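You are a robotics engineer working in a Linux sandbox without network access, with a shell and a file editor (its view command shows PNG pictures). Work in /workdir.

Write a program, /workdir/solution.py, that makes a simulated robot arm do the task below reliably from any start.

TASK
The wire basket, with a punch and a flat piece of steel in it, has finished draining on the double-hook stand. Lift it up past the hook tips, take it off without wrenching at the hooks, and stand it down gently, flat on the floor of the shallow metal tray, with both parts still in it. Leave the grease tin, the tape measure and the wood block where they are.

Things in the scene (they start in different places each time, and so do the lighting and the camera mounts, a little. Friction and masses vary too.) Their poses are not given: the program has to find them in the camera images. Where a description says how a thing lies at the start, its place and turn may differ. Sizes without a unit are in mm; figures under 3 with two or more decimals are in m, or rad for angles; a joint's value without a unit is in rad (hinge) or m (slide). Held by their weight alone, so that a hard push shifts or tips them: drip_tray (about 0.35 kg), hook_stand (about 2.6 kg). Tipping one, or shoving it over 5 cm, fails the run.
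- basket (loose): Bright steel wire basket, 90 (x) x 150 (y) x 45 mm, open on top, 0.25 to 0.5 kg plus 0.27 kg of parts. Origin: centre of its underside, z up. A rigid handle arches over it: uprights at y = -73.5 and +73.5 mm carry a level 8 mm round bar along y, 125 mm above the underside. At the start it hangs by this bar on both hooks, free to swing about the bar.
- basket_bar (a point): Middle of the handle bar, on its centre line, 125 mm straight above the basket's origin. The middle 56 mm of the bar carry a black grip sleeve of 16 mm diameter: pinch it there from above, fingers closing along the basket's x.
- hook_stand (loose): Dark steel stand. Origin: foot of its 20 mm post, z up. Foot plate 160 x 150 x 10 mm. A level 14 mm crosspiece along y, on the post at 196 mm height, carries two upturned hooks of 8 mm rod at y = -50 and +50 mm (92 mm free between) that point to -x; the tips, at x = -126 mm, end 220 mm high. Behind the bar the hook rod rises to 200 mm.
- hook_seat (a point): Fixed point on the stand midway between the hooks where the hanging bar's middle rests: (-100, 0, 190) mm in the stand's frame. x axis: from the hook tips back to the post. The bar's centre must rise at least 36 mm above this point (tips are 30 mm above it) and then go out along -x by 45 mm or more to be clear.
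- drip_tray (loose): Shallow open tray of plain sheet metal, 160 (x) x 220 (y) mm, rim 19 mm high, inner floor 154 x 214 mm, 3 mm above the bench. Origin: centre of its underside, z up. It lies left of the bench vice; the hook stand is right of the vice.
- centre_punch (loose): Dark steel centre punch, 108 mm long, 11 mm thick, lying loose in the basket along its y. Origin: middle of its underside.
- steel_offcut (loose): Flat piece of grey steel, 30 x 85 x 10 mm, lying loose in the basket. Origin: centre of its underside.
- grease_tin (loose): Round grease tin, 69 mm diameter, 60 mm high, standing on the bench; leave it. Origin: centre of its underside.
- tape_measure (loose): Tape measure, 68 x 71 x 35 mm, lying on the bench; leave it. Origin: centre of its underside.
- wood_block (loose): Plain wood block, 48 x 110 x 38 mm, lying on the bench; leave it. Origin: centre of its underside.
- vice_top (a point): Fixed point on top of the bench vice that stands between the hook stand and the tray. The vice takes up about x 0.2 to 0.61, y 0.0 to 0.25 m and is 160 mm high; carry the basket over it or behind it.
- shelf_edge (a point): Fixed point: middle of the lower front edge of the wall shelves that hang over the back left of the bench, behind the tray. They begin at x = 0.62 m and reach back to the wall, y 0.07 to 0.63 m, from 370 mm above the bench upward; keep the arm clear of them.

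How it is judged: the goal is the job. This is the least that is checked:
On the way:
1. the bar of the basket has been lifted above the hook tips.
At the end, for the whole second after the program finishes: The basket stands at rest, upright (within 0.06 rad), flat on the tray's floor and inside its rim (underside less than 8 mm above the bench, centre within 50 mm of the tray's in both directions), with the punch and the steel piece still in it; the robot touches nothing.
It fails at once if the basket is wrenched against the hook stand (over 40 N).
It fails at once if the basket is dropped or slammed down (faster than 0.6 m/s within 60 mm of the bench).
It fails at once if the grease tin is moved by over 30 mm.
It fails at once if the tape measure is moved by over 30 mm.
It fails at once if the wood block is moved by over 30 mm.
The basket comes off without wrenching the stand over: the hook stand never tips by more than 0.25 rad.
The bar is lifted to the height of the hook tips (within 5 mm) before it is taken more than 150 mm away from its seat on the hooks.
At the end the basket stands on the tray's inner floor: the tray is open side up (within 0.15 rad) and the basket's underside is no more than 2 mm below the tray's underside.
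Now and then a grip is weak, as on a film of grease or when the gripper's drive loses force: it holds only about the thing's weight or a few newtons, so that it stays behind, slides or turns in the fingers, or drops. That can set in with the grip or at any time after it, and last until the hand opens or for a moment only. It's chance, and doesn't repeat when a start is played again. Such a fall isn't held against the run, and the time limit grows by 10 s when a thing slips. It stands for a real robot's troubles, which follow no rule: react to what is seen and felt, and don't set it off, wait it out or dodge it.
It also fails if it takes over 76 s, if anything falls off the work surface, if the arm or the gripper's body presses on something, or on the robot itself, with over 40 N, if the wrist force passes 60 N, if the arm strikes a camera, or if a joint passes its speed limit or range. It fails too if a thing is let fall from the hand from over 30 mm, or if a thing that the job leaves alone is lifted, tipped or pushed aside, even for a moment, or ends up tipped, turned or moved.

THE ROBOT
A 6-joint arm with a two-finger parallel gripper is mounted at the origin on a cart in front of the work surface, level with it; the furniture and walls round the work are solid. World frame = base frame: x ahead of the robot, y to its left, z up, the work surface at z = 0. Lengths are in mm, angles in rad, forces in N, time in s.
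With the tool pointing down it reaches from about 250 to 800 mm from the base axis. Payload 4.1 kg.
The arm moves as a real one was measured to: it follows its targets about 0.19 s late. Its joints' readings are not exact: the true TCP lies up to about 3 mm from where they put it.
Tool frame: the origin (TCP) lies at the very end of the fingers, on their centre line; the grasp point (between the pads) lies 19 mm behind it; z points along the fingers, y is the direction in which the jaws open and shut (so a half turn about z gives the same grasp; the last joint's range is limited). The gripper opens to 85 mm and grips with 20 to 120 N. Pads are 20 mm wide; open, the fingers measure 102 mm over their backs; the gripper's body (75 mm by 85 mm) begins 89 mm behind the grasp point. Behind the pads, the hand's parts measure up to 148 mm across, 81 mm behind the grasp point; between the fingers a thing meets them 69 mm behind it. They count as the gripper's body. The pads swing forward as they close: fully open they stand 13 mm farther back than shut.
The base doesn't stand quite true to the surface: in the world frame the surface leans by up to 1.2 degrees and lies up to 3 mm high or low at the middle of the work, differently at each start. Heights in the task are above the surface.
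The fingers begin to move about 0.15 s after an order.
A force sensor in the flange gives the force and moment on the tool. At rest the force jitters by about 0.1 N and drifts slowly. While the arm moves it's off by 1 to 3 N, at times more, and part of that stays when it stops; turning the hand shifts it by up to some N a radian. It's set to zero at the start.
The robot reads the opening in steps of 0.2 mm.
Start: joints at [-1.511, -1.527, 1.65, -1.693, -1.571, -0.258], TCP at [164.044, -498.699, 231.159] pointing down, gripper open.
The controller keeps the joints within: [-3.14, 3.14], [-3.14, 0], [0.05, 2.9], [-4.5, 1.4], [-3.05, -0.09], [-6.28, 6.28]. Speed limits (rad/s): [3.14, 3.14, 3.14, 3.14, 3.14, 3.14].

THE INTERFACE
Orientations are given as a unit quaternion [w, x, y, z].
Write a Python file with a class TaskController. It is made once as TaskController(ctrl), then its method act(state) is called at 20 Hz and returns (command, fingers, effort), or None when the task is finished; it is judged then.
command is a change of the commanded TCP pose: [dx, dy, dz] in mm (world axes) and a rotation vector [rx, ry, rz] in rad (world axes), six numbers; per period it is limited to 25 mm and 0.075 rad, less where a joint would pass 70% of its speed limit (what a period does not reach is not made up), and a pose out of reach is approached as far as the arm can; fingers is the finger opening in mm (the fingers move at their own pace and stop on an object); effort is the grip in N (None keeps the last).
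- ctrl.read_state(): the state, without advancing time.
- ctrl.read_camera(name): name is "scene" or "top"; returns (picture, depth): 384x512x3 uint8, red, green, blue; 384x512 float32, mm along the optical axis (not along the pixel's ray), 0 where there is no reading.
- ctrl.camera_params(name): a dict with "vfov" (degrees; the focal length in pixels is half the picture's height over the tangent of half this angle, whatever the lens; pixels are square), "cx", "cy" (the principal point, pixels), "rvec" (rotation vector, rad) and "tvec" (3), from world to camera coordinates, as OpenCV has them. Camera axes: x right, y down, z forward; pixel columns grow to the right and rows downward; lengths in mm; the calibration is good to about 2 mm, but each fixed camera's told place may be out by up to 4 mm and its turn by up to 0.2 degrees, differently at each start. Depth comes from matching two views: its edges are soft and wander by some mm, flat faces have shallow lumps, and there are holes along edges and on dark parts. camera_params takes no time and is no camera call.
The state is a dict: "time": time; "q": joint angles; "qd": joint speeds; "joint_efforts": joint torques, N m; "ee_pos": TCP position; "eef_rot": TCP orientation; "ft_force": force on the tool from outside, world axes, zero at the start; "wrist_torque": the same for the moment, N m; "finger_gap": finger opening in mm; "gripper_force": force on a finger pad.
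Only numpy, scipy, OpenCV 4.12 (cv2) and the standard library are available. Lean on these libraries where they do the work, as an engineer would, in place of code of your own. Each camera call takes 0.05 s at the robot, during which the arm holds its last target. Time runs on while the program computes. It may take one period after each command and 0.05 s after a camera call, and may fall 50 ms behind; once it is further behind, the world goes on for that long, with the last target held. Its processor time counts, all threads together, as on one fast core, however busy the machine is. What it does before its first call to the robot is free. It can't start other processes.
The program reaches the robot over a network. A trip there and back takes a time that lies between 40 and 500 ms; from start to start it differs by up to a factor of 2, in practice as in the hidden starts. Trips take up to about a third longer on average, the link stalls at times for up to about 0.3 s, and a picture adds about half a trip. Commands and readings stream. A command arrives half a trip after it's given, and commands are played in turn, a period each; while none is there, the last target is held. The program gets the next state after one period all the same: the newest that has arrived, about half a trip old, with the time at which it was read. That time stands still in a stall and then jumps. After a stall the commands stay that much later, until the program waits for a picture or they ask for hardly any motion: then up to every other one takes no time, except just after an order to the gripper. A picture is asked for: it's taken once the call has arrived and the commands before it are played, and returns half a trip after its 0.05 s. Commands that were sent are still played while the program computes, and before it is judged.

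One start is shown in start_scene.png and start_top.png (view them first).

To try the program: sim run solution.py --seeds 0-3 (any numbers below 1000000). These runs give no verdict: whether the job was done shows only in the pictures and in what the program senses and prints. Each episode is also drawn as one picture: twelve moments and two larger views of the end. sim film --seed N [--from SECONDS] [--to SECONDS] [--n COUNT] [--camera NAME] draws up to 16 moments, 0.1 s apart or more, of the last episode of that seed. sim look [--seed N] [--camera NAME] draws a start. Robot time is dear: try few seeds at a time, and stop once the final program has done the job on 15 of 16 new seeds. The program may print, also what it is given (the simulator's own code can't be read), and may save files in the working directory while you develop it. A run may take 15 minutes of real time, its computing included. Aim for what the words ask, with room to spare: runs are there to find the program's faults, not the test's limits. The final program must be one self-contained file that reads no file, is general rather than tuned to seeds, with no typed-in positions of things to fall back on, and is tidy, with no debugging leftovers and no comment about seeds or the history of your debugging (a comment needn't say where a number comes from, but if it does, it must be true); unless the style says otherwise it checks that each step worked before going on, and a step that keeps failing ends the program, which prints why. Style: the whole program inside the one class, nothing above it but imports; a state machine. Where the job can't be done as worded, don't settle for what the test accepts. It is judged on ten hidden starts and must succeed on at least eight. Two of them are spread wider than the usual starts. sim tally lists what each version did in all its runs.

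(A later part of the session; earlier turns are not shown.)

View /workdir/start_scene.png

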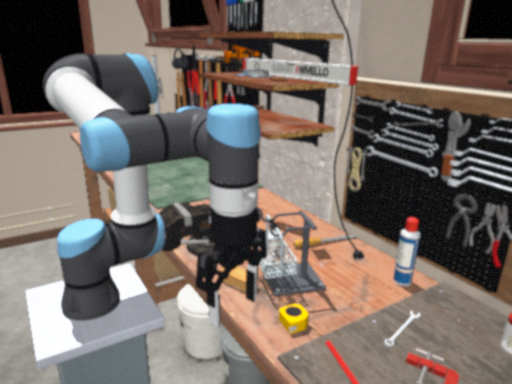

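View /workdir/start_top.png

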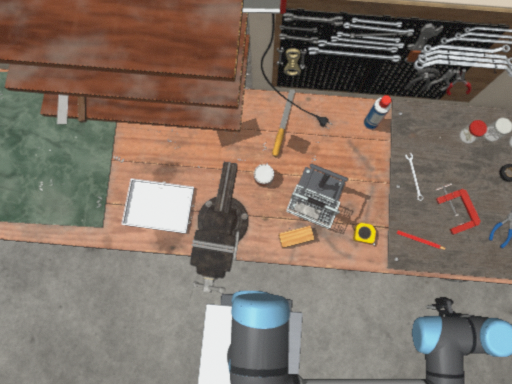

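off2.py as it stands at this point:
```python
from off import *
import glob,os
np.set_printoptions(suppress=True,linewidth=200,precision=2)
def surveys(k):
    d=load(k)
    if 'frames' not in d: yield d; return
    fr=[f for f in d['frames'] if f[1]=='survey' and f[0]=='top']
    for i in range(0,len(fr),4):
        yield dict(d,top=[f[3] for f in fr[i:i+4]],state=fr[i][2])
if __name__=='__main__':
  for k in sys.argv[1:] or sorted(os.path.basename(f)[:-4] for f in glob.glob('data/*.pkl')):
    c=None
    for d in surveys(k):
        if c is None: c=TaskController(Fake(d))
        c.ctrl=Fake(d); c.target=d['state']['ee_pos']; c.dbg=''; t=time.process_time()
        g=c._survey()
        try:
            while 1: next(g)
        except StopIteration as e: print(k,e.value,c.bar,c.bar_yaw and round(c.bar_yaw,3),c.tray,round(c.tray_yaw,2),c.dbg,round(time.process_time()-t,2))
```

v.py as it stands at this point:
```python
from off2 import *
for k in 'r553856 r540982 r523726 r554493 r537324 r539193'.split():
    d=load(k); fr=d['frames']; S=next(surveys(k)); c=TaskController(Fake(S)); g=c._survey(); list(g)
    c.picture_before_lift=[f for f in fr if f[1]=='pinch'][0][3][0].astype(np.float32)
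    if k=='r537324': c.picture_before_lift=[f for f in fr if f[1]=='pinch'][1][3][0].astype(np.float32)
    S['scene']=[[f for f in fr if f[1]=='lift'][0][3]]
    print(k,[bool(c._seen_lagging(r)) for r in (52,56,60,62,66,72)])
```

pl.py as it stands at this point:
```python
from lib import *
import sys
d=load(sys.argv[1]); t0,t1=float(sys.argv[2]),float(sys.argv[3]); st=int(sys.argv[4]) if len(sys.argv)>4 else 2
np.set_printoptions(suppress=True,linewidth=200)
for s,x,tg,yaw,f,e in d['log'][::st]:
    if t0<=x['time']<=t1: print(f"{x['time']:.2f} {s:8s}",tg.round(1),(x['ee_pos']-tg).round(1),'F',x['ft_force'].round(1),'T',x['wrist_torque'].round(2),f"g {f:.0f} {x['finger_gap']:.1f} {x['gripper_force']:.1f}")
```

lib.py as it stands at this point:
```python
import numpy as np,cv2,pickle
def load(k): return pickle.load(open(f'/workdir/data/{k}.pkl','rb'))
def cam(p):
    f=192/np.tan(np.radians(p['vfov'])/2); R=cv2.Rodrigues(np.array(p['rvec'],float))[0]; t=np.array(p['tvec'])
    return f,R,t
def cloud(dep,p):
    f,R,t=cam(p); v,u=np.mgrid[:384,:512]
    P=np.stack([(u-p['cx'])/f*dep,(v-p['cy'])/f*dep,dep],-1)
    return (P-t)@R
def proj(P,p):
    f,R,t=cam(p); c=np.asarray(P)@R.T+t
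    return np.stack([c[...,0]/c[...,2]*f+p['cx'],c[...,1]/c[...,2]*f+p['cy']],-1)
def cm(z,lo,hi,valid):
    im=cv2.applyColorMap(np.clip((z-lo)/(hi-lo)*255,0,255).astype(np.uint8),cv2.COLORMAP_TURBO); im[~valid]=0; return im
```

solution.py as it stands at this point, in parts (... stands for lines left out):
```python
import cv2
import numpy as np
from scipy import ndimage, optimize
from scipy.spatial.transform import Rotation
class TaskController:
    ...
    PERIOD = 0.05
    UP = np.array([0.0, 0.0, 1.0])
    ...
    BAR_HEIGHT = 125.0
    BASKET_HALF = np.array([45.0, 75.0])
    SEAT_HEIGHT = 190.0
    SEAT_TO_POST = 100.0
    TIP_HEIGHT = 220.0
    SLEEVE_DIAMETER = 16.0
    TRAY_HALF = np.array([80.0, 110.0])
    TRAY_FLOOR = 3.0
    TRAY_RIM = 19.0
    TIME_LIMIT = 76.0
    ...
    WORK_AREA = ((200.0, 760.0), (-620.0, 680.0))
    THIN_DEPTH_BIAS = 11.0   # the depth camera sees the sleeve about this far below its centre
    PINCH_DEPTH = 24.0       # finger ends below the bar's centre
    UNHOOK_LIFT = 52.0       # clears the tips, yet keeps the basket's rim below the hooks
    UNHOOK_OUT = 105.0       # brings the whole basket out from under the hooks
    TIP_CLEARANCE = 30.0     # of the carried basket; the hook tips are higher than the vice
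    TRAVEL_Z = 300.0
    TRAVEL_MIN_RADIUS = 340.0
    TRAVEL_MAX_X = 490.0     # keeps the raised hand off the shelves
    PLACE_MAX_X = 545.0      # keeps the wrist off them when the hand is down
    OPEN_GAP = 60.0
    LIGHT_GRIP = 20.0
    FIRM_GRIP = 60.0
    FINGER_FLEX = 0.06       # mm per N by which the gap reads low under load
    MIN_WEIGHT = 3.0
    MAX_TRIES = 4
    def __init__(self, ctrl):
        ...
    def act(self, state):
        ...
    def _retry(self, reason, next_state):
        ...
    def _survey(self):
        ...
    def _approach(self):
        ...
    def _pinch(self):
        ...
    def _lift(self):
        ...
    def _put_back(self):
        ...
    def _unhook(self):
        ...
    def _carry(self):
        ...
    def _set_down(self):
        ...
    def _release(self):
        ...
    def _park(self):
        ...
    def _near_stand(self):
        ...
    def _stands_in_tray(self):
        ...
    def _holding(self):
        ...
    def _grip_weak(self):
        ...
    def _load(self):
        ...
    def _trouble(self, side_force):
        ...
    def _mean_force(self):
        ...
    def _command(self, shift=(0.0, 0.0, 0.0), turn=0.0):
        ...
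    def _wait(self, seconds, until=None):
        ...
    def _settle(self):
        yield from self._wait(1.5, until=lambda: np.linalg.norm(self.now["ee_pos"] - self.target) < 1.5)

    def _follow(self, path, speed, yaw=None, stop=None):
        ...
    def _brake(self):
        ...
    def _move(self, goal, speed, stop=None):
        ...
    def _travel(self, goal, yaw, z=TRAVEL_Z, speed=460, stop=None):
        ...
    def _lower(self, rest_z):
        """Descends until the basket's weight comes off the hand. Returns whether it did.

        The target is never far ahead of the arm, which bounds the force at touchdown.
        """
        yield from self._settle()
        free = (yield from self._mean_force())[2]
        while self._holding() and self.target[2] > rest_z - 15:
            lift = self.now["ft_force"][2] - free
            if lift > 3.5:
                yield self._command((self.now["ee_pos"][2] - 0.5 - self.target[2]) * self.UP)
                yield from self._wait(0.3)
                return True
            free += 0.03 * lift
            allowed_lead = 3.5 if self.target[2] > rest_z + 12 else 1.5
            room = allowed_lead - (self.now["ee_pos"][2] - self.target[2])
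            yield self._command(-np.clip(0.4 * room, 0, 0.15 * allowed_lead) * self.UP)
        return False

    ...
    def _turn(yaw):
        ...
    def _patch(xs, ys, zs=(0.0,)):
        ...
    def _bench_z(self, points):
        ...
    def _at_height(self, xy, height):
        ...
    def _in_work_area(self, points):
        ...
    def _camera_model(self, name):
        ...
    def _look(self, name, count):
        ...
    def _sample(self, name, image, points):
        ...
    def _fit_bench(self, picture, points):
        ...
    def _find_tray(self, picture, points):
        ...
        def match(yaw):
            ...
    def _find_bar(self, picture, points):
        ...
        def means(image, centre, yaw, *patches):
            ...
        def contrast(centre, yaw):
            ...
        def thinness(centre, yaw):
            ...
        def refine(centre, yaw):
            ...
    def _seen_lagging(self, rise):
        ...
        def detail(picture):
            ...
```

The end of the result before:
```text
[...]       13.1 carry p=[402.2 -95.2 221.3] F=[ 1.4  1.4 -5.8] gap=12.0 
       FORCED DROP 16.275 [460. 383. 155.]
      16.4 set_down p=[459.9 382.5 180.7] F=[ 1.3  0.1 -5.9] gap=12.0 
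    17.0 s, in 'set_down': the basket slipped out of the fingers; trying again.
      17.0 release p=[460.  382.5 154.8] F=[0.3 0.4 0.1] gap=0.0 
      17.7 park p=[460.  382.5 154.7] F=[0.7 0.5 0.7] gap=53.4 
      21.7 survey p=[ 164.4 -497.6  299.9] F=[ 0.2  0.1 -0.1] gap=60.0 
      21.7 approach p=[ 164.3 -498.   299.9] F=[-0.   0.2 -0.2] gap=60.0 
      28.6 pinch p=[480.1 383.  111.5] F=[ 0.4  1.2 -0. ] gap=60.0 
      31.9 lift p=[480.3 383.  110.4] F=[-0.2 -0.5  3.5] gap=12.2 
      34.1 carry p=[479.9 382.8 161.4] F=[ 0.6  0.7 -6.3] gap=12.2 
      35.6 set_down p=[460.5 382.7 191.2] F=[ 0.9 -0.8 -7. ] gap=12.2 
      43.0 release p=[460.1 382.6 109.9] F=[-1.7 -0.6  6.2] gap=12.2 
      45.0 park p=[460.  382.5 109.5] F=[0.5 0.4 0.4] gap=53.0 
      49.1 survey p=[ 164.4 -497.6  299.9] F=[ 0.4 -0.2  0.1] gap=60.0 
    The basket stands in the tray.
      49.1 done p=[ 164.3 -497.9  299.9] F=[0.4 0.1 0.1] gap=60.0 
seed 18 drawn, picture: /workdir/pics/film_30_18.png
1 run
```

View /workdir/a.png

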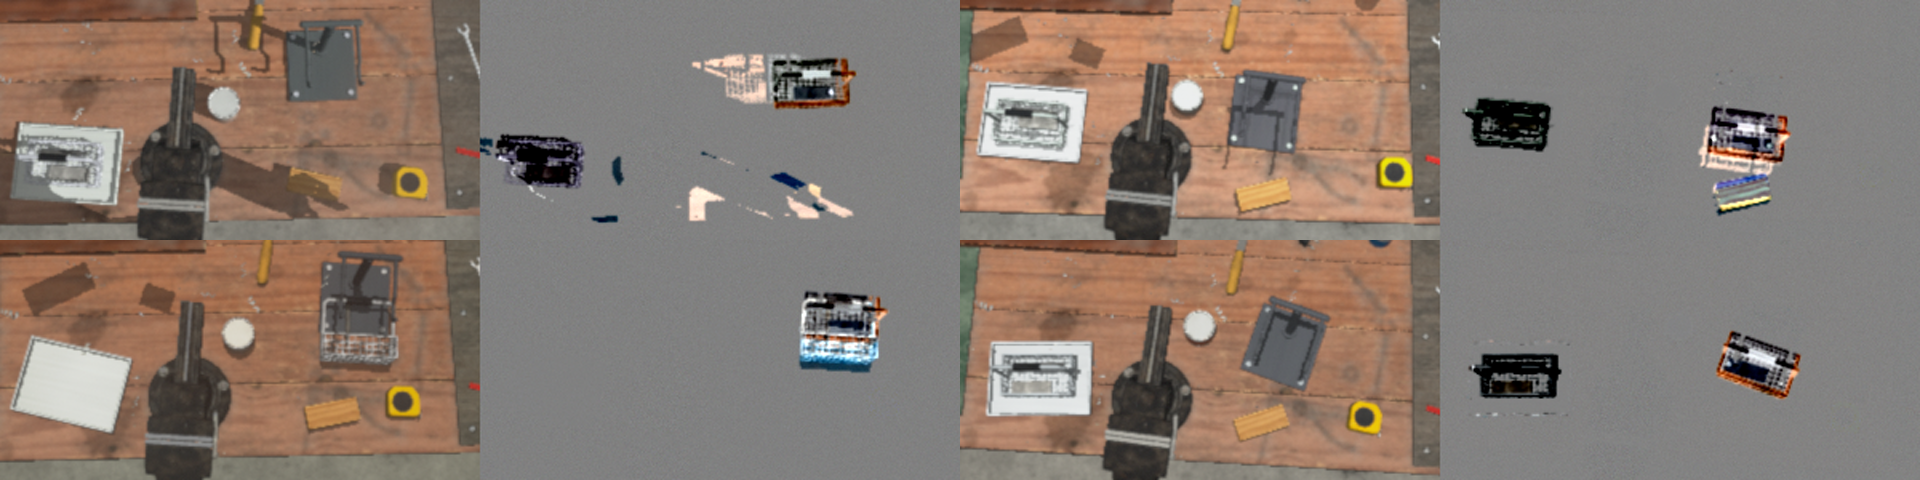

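```bash
cd /workdir; cat > v.py <<'E'
from off2 import *
S=list(surveys('r532589')); T=list(surveys('r522423'))
I=[np.mean([x[0] for x in d['top']],0).astype(np.uint8)[165:265,250:350,::-1] for d in S]+[np.mean([x[0] for x in T[-1]['top']],0).astype(np.uint8)[130:230,280:380,::-1]]
cv2.imwrite('a.png',cv2.resize(np.hstack(I),None,fx=4.5,fy=4.5,interpolation=cv2.INTER_CUBIC))
E
python3 v.py; python3 pl.py r532589 24.6 28.7 4
```

View /workdir/a.png

```text
24.78 pinch    [ 416.7 -114.1  111.5] [ 0.1 -0.   0.2] F [-1.3  0.7  4.5] T [ 0.22  0.24 -0.06] g 0 12.3 61.0
24.98 lift     [ 416.7 -114.1  117.3] [ 0.1 -0.1 -5.6] F [-1.4  0.7  4.4] T [ 0.2   0.23 -0.05] g 0 12.3 61.0
25.18 lift     [ 416.7 -114.1  128. ] [ -0.4   0.2 -15. ] F [-1.1  0.2 -5.7] T [0.03 0.24 0.01] g 0 12.3 59.9
25.38 lift     [ 416.7 -114.1  131.5] [-0.3  0.2 -9.9] F [-1.6 -0.  -5.6] T [-0.    0.13  0.01] g 0 12.3 60.0
25.58 lift     [ 416.7 -114.1  131.5] [-0.2  0.1 -2.4] F [-0.5 -0.2 -5.5] T [-0.04  0.11  0.01] g 0 12.3 60.0
25.78 lift     [ 416.7 -114.1  131.5] [-0.3  0.2 -0.7] F [-0.6 -0.1 -5.5] T [-0.04  0.11  0.01] g 0 12.3 60.0
25.98 unhook   [ 416.7 -114.1  133.2] [-0.3  0.2 -2.1] F [-0.4  0.1 -5.6] T [-0.03  0.11 -0.  ] g 0 12.3 60.0
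26.18 unhook   [ 416.7 -114.1  140.4] [-0.4  0.2 -8.9] F [-0.1 -0.1 -5.8] T [-0.03  0.11  0.  ] g 0 12.3 60.0
26.38 unhook   [ 416.7 -114.1  152.3] [ -0.4   0.2 -16.9] F [-0.1  0.6 -6.6] T [-0.03  0.11 -0.  ] g 0 12.3 60.0
26.58 unhook   [ 416.7 -114.1  167.3] [ -0.3   0.2 -22.5] F [-0.7  0.7 -6. ] T [-0.02  0.12  0.  ] g 0 12.3 60.0
26.77 unhook   [ 416.7 -114.1  183.1] [ -0.3   0.1 -25.8] F [ 0.2 -0.3 -5.9] T [-0.03  0.1   0.01] g 0 12.3 60.0
26.98 unhook   [ 416.7 -114.1  197.4] [ -0.2   0.1 -24.4] F [-1.  -0.6 -5.4] T [-0.04  0.12  0.02] g 0 12.3 60.0
27.18 unhook   [ 416.7 -114.1  208.3] [ -0.2   0.1 -20.1] F [-0.5 -0.8 -5.6] T [-0.02  0.13  0.02] g 0 12.3 60.0
27.38 unhook   [ 416.7 -114.1  214.2] [ -0.2   0.1 -13. ] F [-1.2  0.2 -5.2] T [-0.04  0.1  -0.  ] g 0 12.3 60.0
27.57 unhook   [ 415.6 -114.   214.9] [ 0.9  0.  -5.4] F [-0.6 -0.5 -4.9] T [-0.04  0.11  0.01] g 0 12.3 60.0
27.78 unhook   [ 407.3 -113.2  214.9] [ 8.9 -0.8 -1.1] F [-0.2 -0.5 -5.4] T [-0.04  0.07  0.  ] g 0 12.3 60.0
27.98 unhook   [ 393.3 -111.8  214.9] [18.6 -1.7 -0.5] F [ 0.4  0.3 -5.6] T [-0.04  0.04  0.  ] g 0 12.3 60.0
28.17 unhook   [ 378.1 -110.3  214.9] [24.3 -2.3 -0.4] F [-0.1  0.1 -5.6] T [-0.02  0.07  0.  ] g 0 12.3 60.0
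28.38 unhook   [ 366.5 -109.1  214.9] [21.  -2.  -0.3] F [-0.1  0.4 -5.4] T [-0.01  0.12 -0.01] g 0 12.3 60.0
28.57 unhook   [ 362.2 -108.7  214.9] [11.6 -1.1 -0.3] F [-0.5  0.1 -6.2] T [-0.03  0.16  0.  ] g 0 12.3 60.0
```

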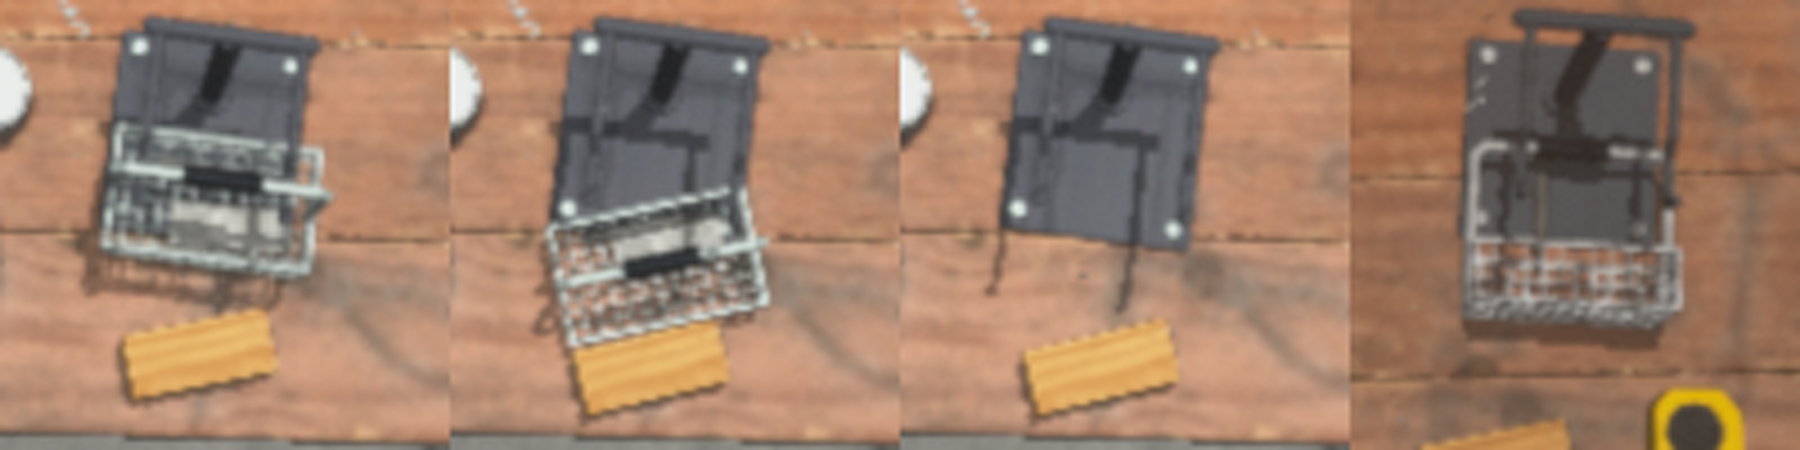

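```bash
cd /workdir; sed -n 1,300p solution.py; awk 'length>120' solution.py; sim run solution.py --seeds 100-107
```

```text
import cv2
import numpy as np
from scipy import ndimage, optimize
from scipy.spatial.transform import Rotation


class TaskController:
    """Takes the wire basket off its hook stand and stands it in the drip tray.

    A state machine: each state is a generator that yields one robot command per
    period and returns the name of the next state.

        survey -> approach -> pinch -> lift -> unhook -> carry -> set_down
               -> release -> park -> survey -> done

    A badly held basket goes through put_back. After that, or after a fall, the hand
    opens and parks, and the next survey finds the basket where it has ended up.

    A thing's yaw is the direction of its x axis; the hand's yaw is the direction in
    which its jaws close. Units: mm, rad, N, s.
    """

    PERIOD = 0.05
    UP = np.array([0.0, 0.0, 1.0])

    # From the task description.
    BAR_HEIGHT = 125.0
    BASKET_HALF = np.array([45.0, 75.0])
    SEAT_HEIGHT = 190.0
    SEAT_TO_POST = 100.0
    TIP_HEIGHT = 220.0
    SLEEVE_DIAMETER = 16.0
    TRAY_HALF = np.array([80.0, 110.0])
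    TRAY_FLOOR = 3.0
    TRAY_RIM = 19.0
    TIME_LIMIT = 76.0

    # Where the camera searches: the part of the bench within reach.
    WORK_AREA = ((200.0, 760.0), (-620.0, 680.0))
    THIN_DEPTH_BIAS = 11.0   # the depth camera sees the sleeve about this far below its centre

    PINCH_DEPTH = 24.0       # finger ends below the bar's centre
    UNHOOK_LIFT = 52.0       # clears the tips, yet keeps the basket's rim below the hooks
    UNHOOK_OUT = 105.0       # brings the whole basket out from under the hooks
    TIP_CLEARANCE = 30.0     # of the carried basket; the hook tips are higher than the vice
    TRAVEL_Z = 300.0
    TRAVEL_MIN_RADIUS = 340.0
    TRAVEL_MAX_X = 490.0     # keeps the raised hand off the shelves
    PLACE_MAX_X = 545.0      # keeps the wrist off them when the hand is down
    OPEN_GAP = 60.0
    LIGHT_GRIP = 20.0
    FIRM_GRIP = 60.0
    FINGER_FLEX = 0.06       # mm per N by which the gap reads low under load
    MIN_WEIGHT = 3.0
    MAX_TRIES = 4

    def __init__(self, ctrl):
        cv2.setNumThreads(1)
        self.ctrl = ctrl
        self.cameras = {name: self._camera_model(name) for name in ("top", "scene")}
        self.now = ctrl.read_state()

        self.target = np.array(self.now["ee_pos"], float)
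        jaws = Rotation.from_quat(self.now["eef_rot"], scalar_first=True).apply([0, -1, 0])
        self.yaw = np.arctan2(jaws[1], jaws[0])
        self.home, self.home_yaw = self.target.copy(), self.yaw
        self.fingers, self.effort = 85.0, self.LIGHT_GRIP

        self.plane = None
        self.tray = self.tray_yaw = None
        self.seat = self.stand_yaw = None
        self.bar = self.bar_yaw = None
        self.empty_force = np.zeros(3)
        self.picture_before_lift = None
        self.weights = []
        self.placed = False
        self.failures = {}

        self.states = {
            "survey": self._survey,
            "approach": self._approach,
            "pinch": self._pinch,
            "lift": self._lift,
            "put_back": self._put_back,
            "unhook": self._unhook,
            "carry": self._carry,
            "set_down": self._set_down,
            "release": self._release,
            "park": self._park,
        }
        self.state = "survey"
        self.steps = self._survey()

    def act(self, state):
        self.now = state
        while self.state in self.states:
            try:
                return next(self.steps)
            except StopIteration as finished:
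                self.state = finished.value
                if self.state in self.states:
                    self.steps = self.states[self.state]()
        return None

    def _retry(self, reason, next_state):
        """Counts a failure of the current state; too many of them end the program."""
        self.failures[self.state] = self.failures.get(self.state, 0) + 1
        if self.failures[self.state] >= self.MAX_TRIES:
            print(f"Giving up in '{self.state}': {reason}.")
            return "failed"
        print(f"{self.now['time']:.1f} s, in '{self.state}': {reason}; trying again.")
        return next_state

    # ------------------------------------------------------------------ states

    def _survey(self):
        """Finds bench, tray and basket from above, and decides what is left to do."""
        yield self._command()
        picture, points = self._look("top", 4)
        if self.tray is None:
            self.plane = self._fit_bench(picture, points)
            self.tray, self.tray_yaw = self._find_tray(picture, points)
            if self.tray is None:
                return self._retry("the tray is not to be seen", "survey")
        self.bar, self.bar_yaw = self._find_bar(picture, points)
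        if self.bar is None:
            return self._retry("no upright basket is to be seen", "survey")
        if self.seat is None:
            self.seat, self.stand_yaw = self.bar, self.bar_yaw
        if self._stands_in_tray():
            if self.weights and self.weights[-1] < max(self.weights) - 1.5:
                print("The basket stands in the tray, but it has become lighter: a part has probably fallen out.")
                return "failed"
            print("The basket stands in the tray.")
            return "done"
        if self.placed:
            self.placed = False
            return self._retry("the basket does not stand inside the tray", "approach")
        return "approach"

    def _approach(self):
        """Brings the open fingers down on either side of the sleeve."""
        self.fingers, self.effort = self.OPEN_GAP, self.LIGHT_GRIP
        grasp = self.bar - self.PINCH_DEPTH * self.UP
        yield from self._travel(grasp + 70 * self.UP, self.bar_yaw)
        yield from self._settle()
        self.empty_force = yield from self._mean_force()
        if (yield from self._move(grasp, 80, stop=lambda: np.linalg.norm(self._load()) > 7)):
            return self._retry("the fingers met something on the way down", "park")
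        yield from self._settle()
        return "pinch"

    def _pinch(self):
        """Closes slowly, giving way to whichever finger touches first, then grips firmly."""
        self.fingers, self.effort = 38.0, self.LIGHT_GRIP
        yield from self._wait(1.0, until=lambda: abs(self.now["finger_gap"] - self.fingers) < 3)
        self.empty_force = yield from self._mean_force()
        self.picture_before_lift, _ = self._look("scene", 1)
        jaws = self._turn(self.yaw)[0]
        centred = 0
        for _ in range(70):
            self.fingers = max(self.fingers - 0.7, 0.0)
            push = self._load() @ jaws
            yield self._command(jaws * np.clip(0.08 * (push - np.clip(push, -1, 1)), -0.5, 0.5))
            centred = centred + 1 if self.fingers < 12 and abs(push) < 2 else 0
            if centred >= 5:
                break
        self.fingers, self.effort = 0.0, self.FIRM_GRIP
        yield from self._wait(1.2, until=lambda: not self._grip_weak())
        yield from self._wait(0.2)
        if not self._holding():
            return self._retry("the fingers did not close on the sleeve", "release")
        if self._grip_weak():
            return self._retry("the gripper does not reach its force", "pinch")
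        return "lift"

    def _lift(self):
        """Raises the basket and checks that it has come up with the hand."""
        under_hooks = self._near_stand() and self.bar[2] < self.seat[2] - 25
        rise = 20.0 if under_hooks else self.UNHOOK_LIFT
        stopped = yield from self._move(self.target + rise * self.UP, 60, stop=lambda: self._trouble(12))
        yield from self._settle()
        weight = (self.empty_force - (yield from self._mean_force()))[2]
        if not self._holding():
            return self._retry("the basket slipped out of the fingers", "release")
        if self._grip_weak():
            return self._retry("the gripper has lost its force", "put_back")
        if stopped or weight < self.MIN_WEIGHT:
            return self._retry("the basket does not hang freely from the hand", "put_back")
        if self._near_stand() and not under_hooks and self._seen_lagging(rise):
            return self._retry("the basket has slid down in the fingers", "put_back")
        self.weights.append(weight)
        return "unhook" if self._near_stand() else "carry"

    def _put_back(self):
        """Lowers a badly held basket on to what it was taken from."""
        yield from self._lower(self.bar[2] - self.PINCH_DEPTH)
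        return "release"

    def _unhook(self):
        """Draws the basket out over the hook tips, away from the post."""
        back = self._turn(self.stand_yaw)[0]
        clear_z = self.seat[2] + self.UNHOOK_LIFT - self.PINCH_DEPTH
        legs = [(self.UNHOOK_OUT, self.target[2])]
        if self.target[2] < clear_z - 20:
            # A basket that fell below the hooks must come out before it can go up.
            legs = [(50.0, self.target[2]), (50.0, clear_z), (self.UNHOOK_OUT, clear_z)]
        for out, z in legs:
            goal = self.target - back * max((self.target - self.seat) @ back + out, 0)
            if (yield from self._move([*goal[:2], z], 80, stop=lambda: self._trouble(6))):
                if not self._holding():
                    return self._retry("the basket slipped out of the fingers", "release")
                yield from self._move([*self.bar[:2], self.target[2]], 40)
                return self._retry("the basket caught on something or the grip gave way", "put_back")
        return "carry"

    def _carry(self):
        """Takes the basket up past the hook tips, over the vice and down to just above the tray."""
        hang = self.BAR_HEIGHT - self.PINCH_DEPTH
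        carry_z = self._bench_z(self.seat) + self.TIP_HEIGHT + self.TIP_CLEARANCE + hang
        goal = self.tray + [-np.clip(self.tray[0] - self.PLACE_MAX_X, 0, 14), 0, hang + 45]
        yaw = self.tray_yaw + np.pi * np.round((self.yaw - self.tray_yaw) / np.pi)
        if (yield from self._travel(goal, yaw, carry_z, 380, stop=lambda: not self._holding())):
            return self._retry("the basket slipped out of the fingers", "release")
        return "set_down"

    def _set_down(self):
        """Feels for the tray's floor."""
        touched = yield from self._lower(self.tray[2] + self.BAR_HEIGHT - self.PINCH_DEPTH)
        if not self._holding():
            return self._retry("the basket slipped out of the fingers", "release")
        if not touched:
            return self._retry("the tray's floor was not felt", "release")
        self.placed = True
        return "release"

    def _release(self):
        """Opens slowly at first, so that the basket settles between the fingers."""
        if self._holding():
            for gap in np.arange(self.now["finger_gap"], 30, 0.6):
                self.fingers = gap
                yield self._command()
        self.fingers = self.OPEN_GAP
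        if (yield from self._wait(2.0, until=lambda: self.now["finger_gap"] > self.OPEN_GAP - 10)):
            return "park"
        return self._retry("the fingers do not open", "release")

    def _park(self):
        """Takes the arm out of the top camera's view."""
        if self.placed and self.now["time"] > self.TIME_LIMIT - 10:
            yield from self._move(self.target + 70 * self.UP, 200)
            print("The basket is set down in the tray; no time is left for a last look.")
            return "done"
        yield from self._travel([*self.home[:2], self.TRAVEL_Z], self.home_yaw)
        yield from self._settle()
        return "survey"

    # ------------------------------------------------------------------ checks

    def _near_stand(self):
        x, y, _ = self._turn(self.stand_yaw) @ (self.bar - self.seat)
        return -self.UNHOOK_OUT < x < self.SEAT_TO_POST and abs(y) < 150

    def _stands_in_tray(self):
        """Whether the handle is where a basket flat on the tray's floor would have it."""
        offset = self._turn(self.tray_yaw) @ (self.bar - self.tray)
        reach = np.abs(self._turn(self.bar_yaw - self.tray_yaw)[:2, :2]) @ self.BASKET_HALF
        # A basket that has fallen may lean on the rim, which brings its handle inward.
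        margin = 5.0 if self.placed else 25.0
        return abs(offset[2] - self.BAR_HEIGHT) < 15 and np.all(np.abs(offset[:2]) + reach < self.TRAY_HALF - margin)

    def _holding(self):
        gap = self.now["finger_gap"] + self.FINGER_FLEX * self.now["gripper_force"]
        return abs(gap - self.SLEEVE_DIAMETER) < 6

    def _grip_weak(self):
        return self.now["gripper_force"] < self.FIRM_GRIP / 2

    def _load(self):
        return self.now["ft_force"] - self.empty_force

    def _trouble(self, side_force):
        """Whether the grip is lost or weak, or the basket pulls more than its weight explains."""
        load = self._load()
        return not self._holding() or self._grip_weak() or np.linalg.norm(load[:2]) > side_force or load[2] < -16

    def _mean_force(self):
        readings = []
        for _ in range(4):
            yield self._command()
            readings.append(self.now["ft_force"])
        return np.mean(readings, axis=0)

    # ------------------------------------------------------------------ motion

    def _command(self, shift=(0.0, 0.0, 0.0), turn=0.0):
        self.target = self.target + shift
        self.yaw += turn
        return np.array([*shift, 0.0, 0.0, turn]), self.fingers, self.effort

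seed 100: ran (30.34 s, 0.27 s of it while the program computed)
  peaks (forces smoothed over 0.04 s; joint_speed as a share of its limit): {'wrist_N': 7.33, 'joint_speed': 0.47}
  printed:
    The basket stands in the tray.
seed 101: ran (32.07 s, 0.33 s of it while the program computed)
  peaks (forces smoothed over 0.04 s; joint_speed as a share of its limit): {'wrist_N': 6.35, 'joint_speed': 0.45}
  printed:
    The basket stands in the tray.
seed 102: ran (33.12 s, 0.29 s of it while the program computed)
  peaks (forces smoothed over 0.04 s; joint_speed as a share of its limit): {'wrist_N': 6.89, 'joint_speed': 0.63}
  printed:
    The basket stands in the tray.
seed 103: ran (32.3 s, 0.32 s of it while the program computed)
  peaks (forces smoothed over 0.04 s; joint_speed as a share of its limit): {'wrist_N': 7.72, 'joint_speed': 0.49}
  printed:
    The basket stands in the tray.
seed 104: ran (30.52 s, 0.3 s of it while the program computed)
  peaks (forces smoothed over 0.04 s; joint_speed as a share of its limit): {'wrist_N': 7.86, 'joint_speed': 0.45}
  printed:
    The basket stands in the tray.
seed 105: ran (32.93 s, 0.33 s of it while the program computed)
  peaks (forces smoothed over 0.04 s; joint_speed as a share of its limit): {'wrist_N': 6.6, 'joint_speed': 0.47}
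  printed:
    The basket stands in the tray.
seed 106: ran (31.67 s, 0.44 s of it while the program computed)
  peaks (forces smoothed over 0.04 s; joint_speed as a share of its limit): {'wrist_N': 6.72, 'joint_speed': 0.46}
  printed:
    The basket stands in the tray.
seed 107: ran (30.67 s, 0.31 s of it while the program computed)
  peaks (forces smoothed over 0.04 s; joint_speed as a share of its limit): {'wrist_N': 6.04, 'joint_speed': 0.5}
  printed:
    The basket stands in the tray.
seed 100 drawn, picture: /workdir/pics/film_38_100.png
seed 101 drawn, picture: /workdir/pics/film_38_101.png
seed 102 drawn, picture: /workdir/pics/film_38_102.png
seed 103 drawn, picture: /workdir/pics/film_38_103.png
seed 104 drawn, picture: /workdir/pics/film_38_104.png
seed 105 drawn, picture: /workdir/pics/film_38_105.png
seed 106 drawn, picture: /workdir/pics/film_38_106.png
seed 107 drawn, picture: /workdir/pics/film_38_107.png
8 run
```

```bash
cd /workdir; python3 - <<'E'
s=open('solution.py').read()
def rep(a,b):
    global s
    assert s.count(a)==1,a
    s=s.replace(a,b)
rep('''        self.target = np.array(self.now["ee_pos"], float)
        jaws = Rotation.from_quat(self.now["eef_rot"], scalar_first=True).apply([0, -1, 0])
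        self.yaw = np.arctan2(jaws[1], jaws[0])
''','''        self.target, self.yaw = self._measured_pose()
''')
rep('''    def _command(self''','''    def _measured_pose(self):
        jaws = Rotation.from_quat(self.now["eef_rot"], scalar_first=True).apply([0, -1, 0])
        return np.array(self.now["ee_pos"], float), np.arctan2(jaws[1], jaws[0])

    def _command(self''')
rep('''        yield from self._wait(1.5, until=lambda: np.linalg.norm(self.now["ee_pos"] - self.target) < 1.5)
''','''        """Waits for the arm to arrive. If it stops short, the controller has cut the motion."""
        if not (yield from self._wait(2.0, until=lambda: np.linalg.norm(self.now["ee_pos"] - self.target) < 1.5)):
            self.target, self.yaw = self._measured_pose()
''')
rep('''        while self._holding() and self.target[2] > rest_z - 15:
''','''        deadline = self.now["time"] + 20
        while self._holding() and self.target[2] > rest_z - 15 and self.now["time"] < deadline:
''')
rep("speed=460","speed=420")
open('solution.py','w').write(s)
E
cat > ends.py <<'E'
import cv2,sys,glob,subprocess,numpy as np
rows=[]
for s in sys.argv[1:]:
    f=max(glob.glob(f'pics/film_*_{s}.png'),key=lambda p:int(p.split('_')[1])); E=cv2.resize(cv2.imread(f)[675:1125,:600],(512,384),interpolation=cv2.INTER_AREA)
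    L=cv2.imread(subprocess.run(['sim','look','--seed',s,'--camera','top'],capture_output=True,text=True).stdout.split()[-1])
    a,b=[cv2.resize(x[130:280,105:405],None,fx=1.6,fy=1.6,interpolation=cv2.INTER_CUBIC) for x in (L,E)]
    cv2.putText(a,s,(5,20),0,.7,(0,255,255),2); rows.append(np.hstack([a,b]))
cv2.imwrite('a.png',np.vstack([np.hstack(rows[i:i+2]) for i in range(0,len(rows),2)]))
E
python3 ends.py 100 101 102 103 104 105 106 107
cat solution.py wrap.txt > dev.py; sim run dev.py --seeds 102 > o.txt; head -2 o.txt; python3 - <<'E'
from lib import *
import re
d=load(re.search(r'log (\w+)',open('o.txt').read())[1]); L=d['log']; i=int(np.argmax([abs(l[1]['qd']).max() for l in L]))
for l in L[i-8:i+3]: print(l[0],round(l[1]['time'],2),l[1]['qd'].round(2),l[2].round())
print(L[-1][1]['ee_pos']-L[-1][2])
E
```

View /workdir/a.png

```text
seed 102: ran (33.32 s, 0.36 s of it while the program computed)
  peaks (forces smoothed over 0.04 s; joint_speed as a share of its limit): {'wrist_N': 6.89, 'joint_speed': 0.58}
park 28.0 [-0.82 -0.75  0.64  0.12  0.   -1.4 ] [336.  70. 300.]
park 28.04 [-0.87 -0.75  0.6   0.14 -0.   -1.45] [336.  49. 300.]
park 28.1 [-0.94 -0.73  0.55  0.17  0.   -1.52] [338.  29. 300.]
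park 28.14 [-1.   -0.71  0.52  0.19 -0.   -1.58] [338.   8. 300.]
park 28.2 [-1.07 -0.67  0.46  0.2   0.   -1.66] [338. -12. 300.]
park 28.23 [-1.11 -0.64  0.43  0.21 -0.   -1.68] [337. -33. 300.]
park 28.29 [-1.18 -0.54  0.34  0.19 -0.   -1.77] [334. -53. 300.]
park 28.35 [-1.22 -0.41  0.25  0.15 -0.   -1.8 ] [331. -72. 300.]
park 28.39 [-1.23 -0.32  0.2   0.12  0.   -1.82] [326. -91. 300.]
park 28.45 [-1.24 -0.2   0.12  0.08 -0.   -1.81] [ 320. -110.  300.]
park 28.5 [-1.23 -0.13  0.08  0.05 -0.   -1.81] [ 313. -128.  300.]
[ 0.24739099  0.93447787 -0.0600421 ]
```

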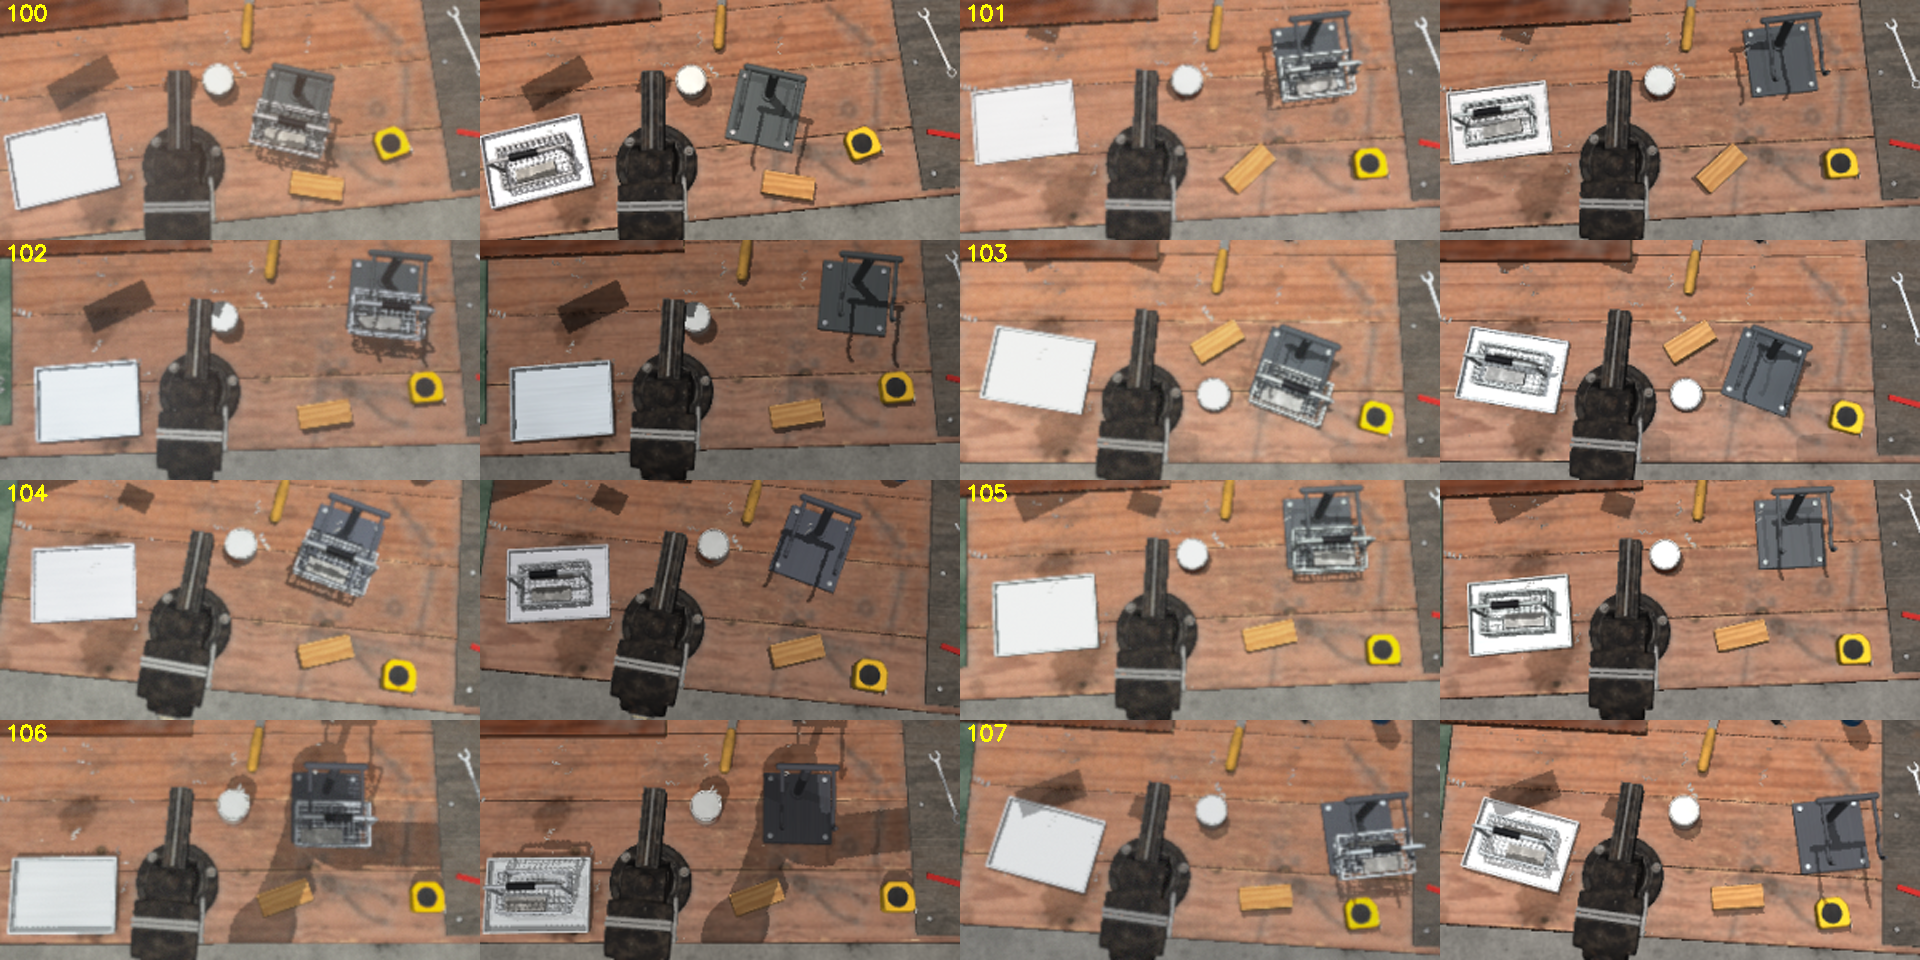

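```bash
cd /workdir; cat o.txt | head -16; cat > v.py <<'E'
from off2 import *
import re
k=re.search(r'log (\w+)',open('o.txt').read())[1]; print(k)
S=list(surveys(k)); c=TaskController(Fake(S[0])); pic,pts=c._look('top',4); c.plane=c._fit_bench(pic,pts); print(c._find_tray(pic,pts))
low,high=pic.min(2),pic.max(2)
for n,(v,u) in dict(tray=(225,160),mat=(190,70),wood=(180,130)).items(): print(n,pic[v-5:v+5,u-5:u+5].mean((0,1)))
m=((low>0.76*high)*255).astype(np.uint8)
cv2.imwrite('a.png',cv2.resize(np.hstack([pic[...,::-1].astype(np.uint8),cv2.cvtColor(m,8),S[-1]['top'][0][0][...,::-1]]),None,fx=1.3,fy=1.3))
E
python3 v.py
```

View /workdir/a.png

```text
seed 102: ran (33.32 s, 0.36 s of it while the program computed)
  peaks (forces smoothed over 0.04 s; joint_speed as a share of its limit): {'wrist_N': 6.89, 'joint_speed': 0.58}
  printed:
    log r536923
      0.0 survey p=[ 164.1 -498.7  231.2] F=[0. 0. 0.] gap=85.3 
      0.0 approach p=[ 164.1 -498.7  231.2] F=[0. 0. 0.] gap=85.3 
      5.7 pinch p=[ 566.4 -266.5  163.2] F=[0.4 0.5 0.8] gap=60.0 
      9.4 lift p=[ 566.4 -266.6  162.4] F=[0.5 0.2 3. ] gap=12.2 
      11.3 unhook p=[ 566.  -266.3  213.3] F=[ 0.5  0.7 -6.5] gap=12.2 
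      13.7 carry p=[ 476.8 -253.6  213.6] F=[-0.1  0.2 -6.5] gap=12.2 
      18.4 set_down p=[477.5 600.  185.1] F=[ 1.7  0.7 -7.2] gap=12.2 
      23.4 release p=[477.6 599.9 122.4] F=[ 0.4 -1.6  2.8] gap=12.2 
      25.4 park p=[477.5 600.  122.2] F=[0.8 0.5 0.2] gap=55.5 
      30.8 survey p=[ 164.4 -497.3  299.9] F=[ 0.1  0.1 -0.3] gap=60.0 
    The basket stands in the tray.
      30.8 done p=[ 164.3 -497.8  299.9] F=[0.1 0.5 0.1] gap=60.0 
r536923
(array([477.5 , 600.  ,   9.17]), np.float64(-1.5707963267948966))
tray [232.13 237.37 240.42]
mat [101.1  121.33 104.09]
wood [173.43 128.67 104.61]
```

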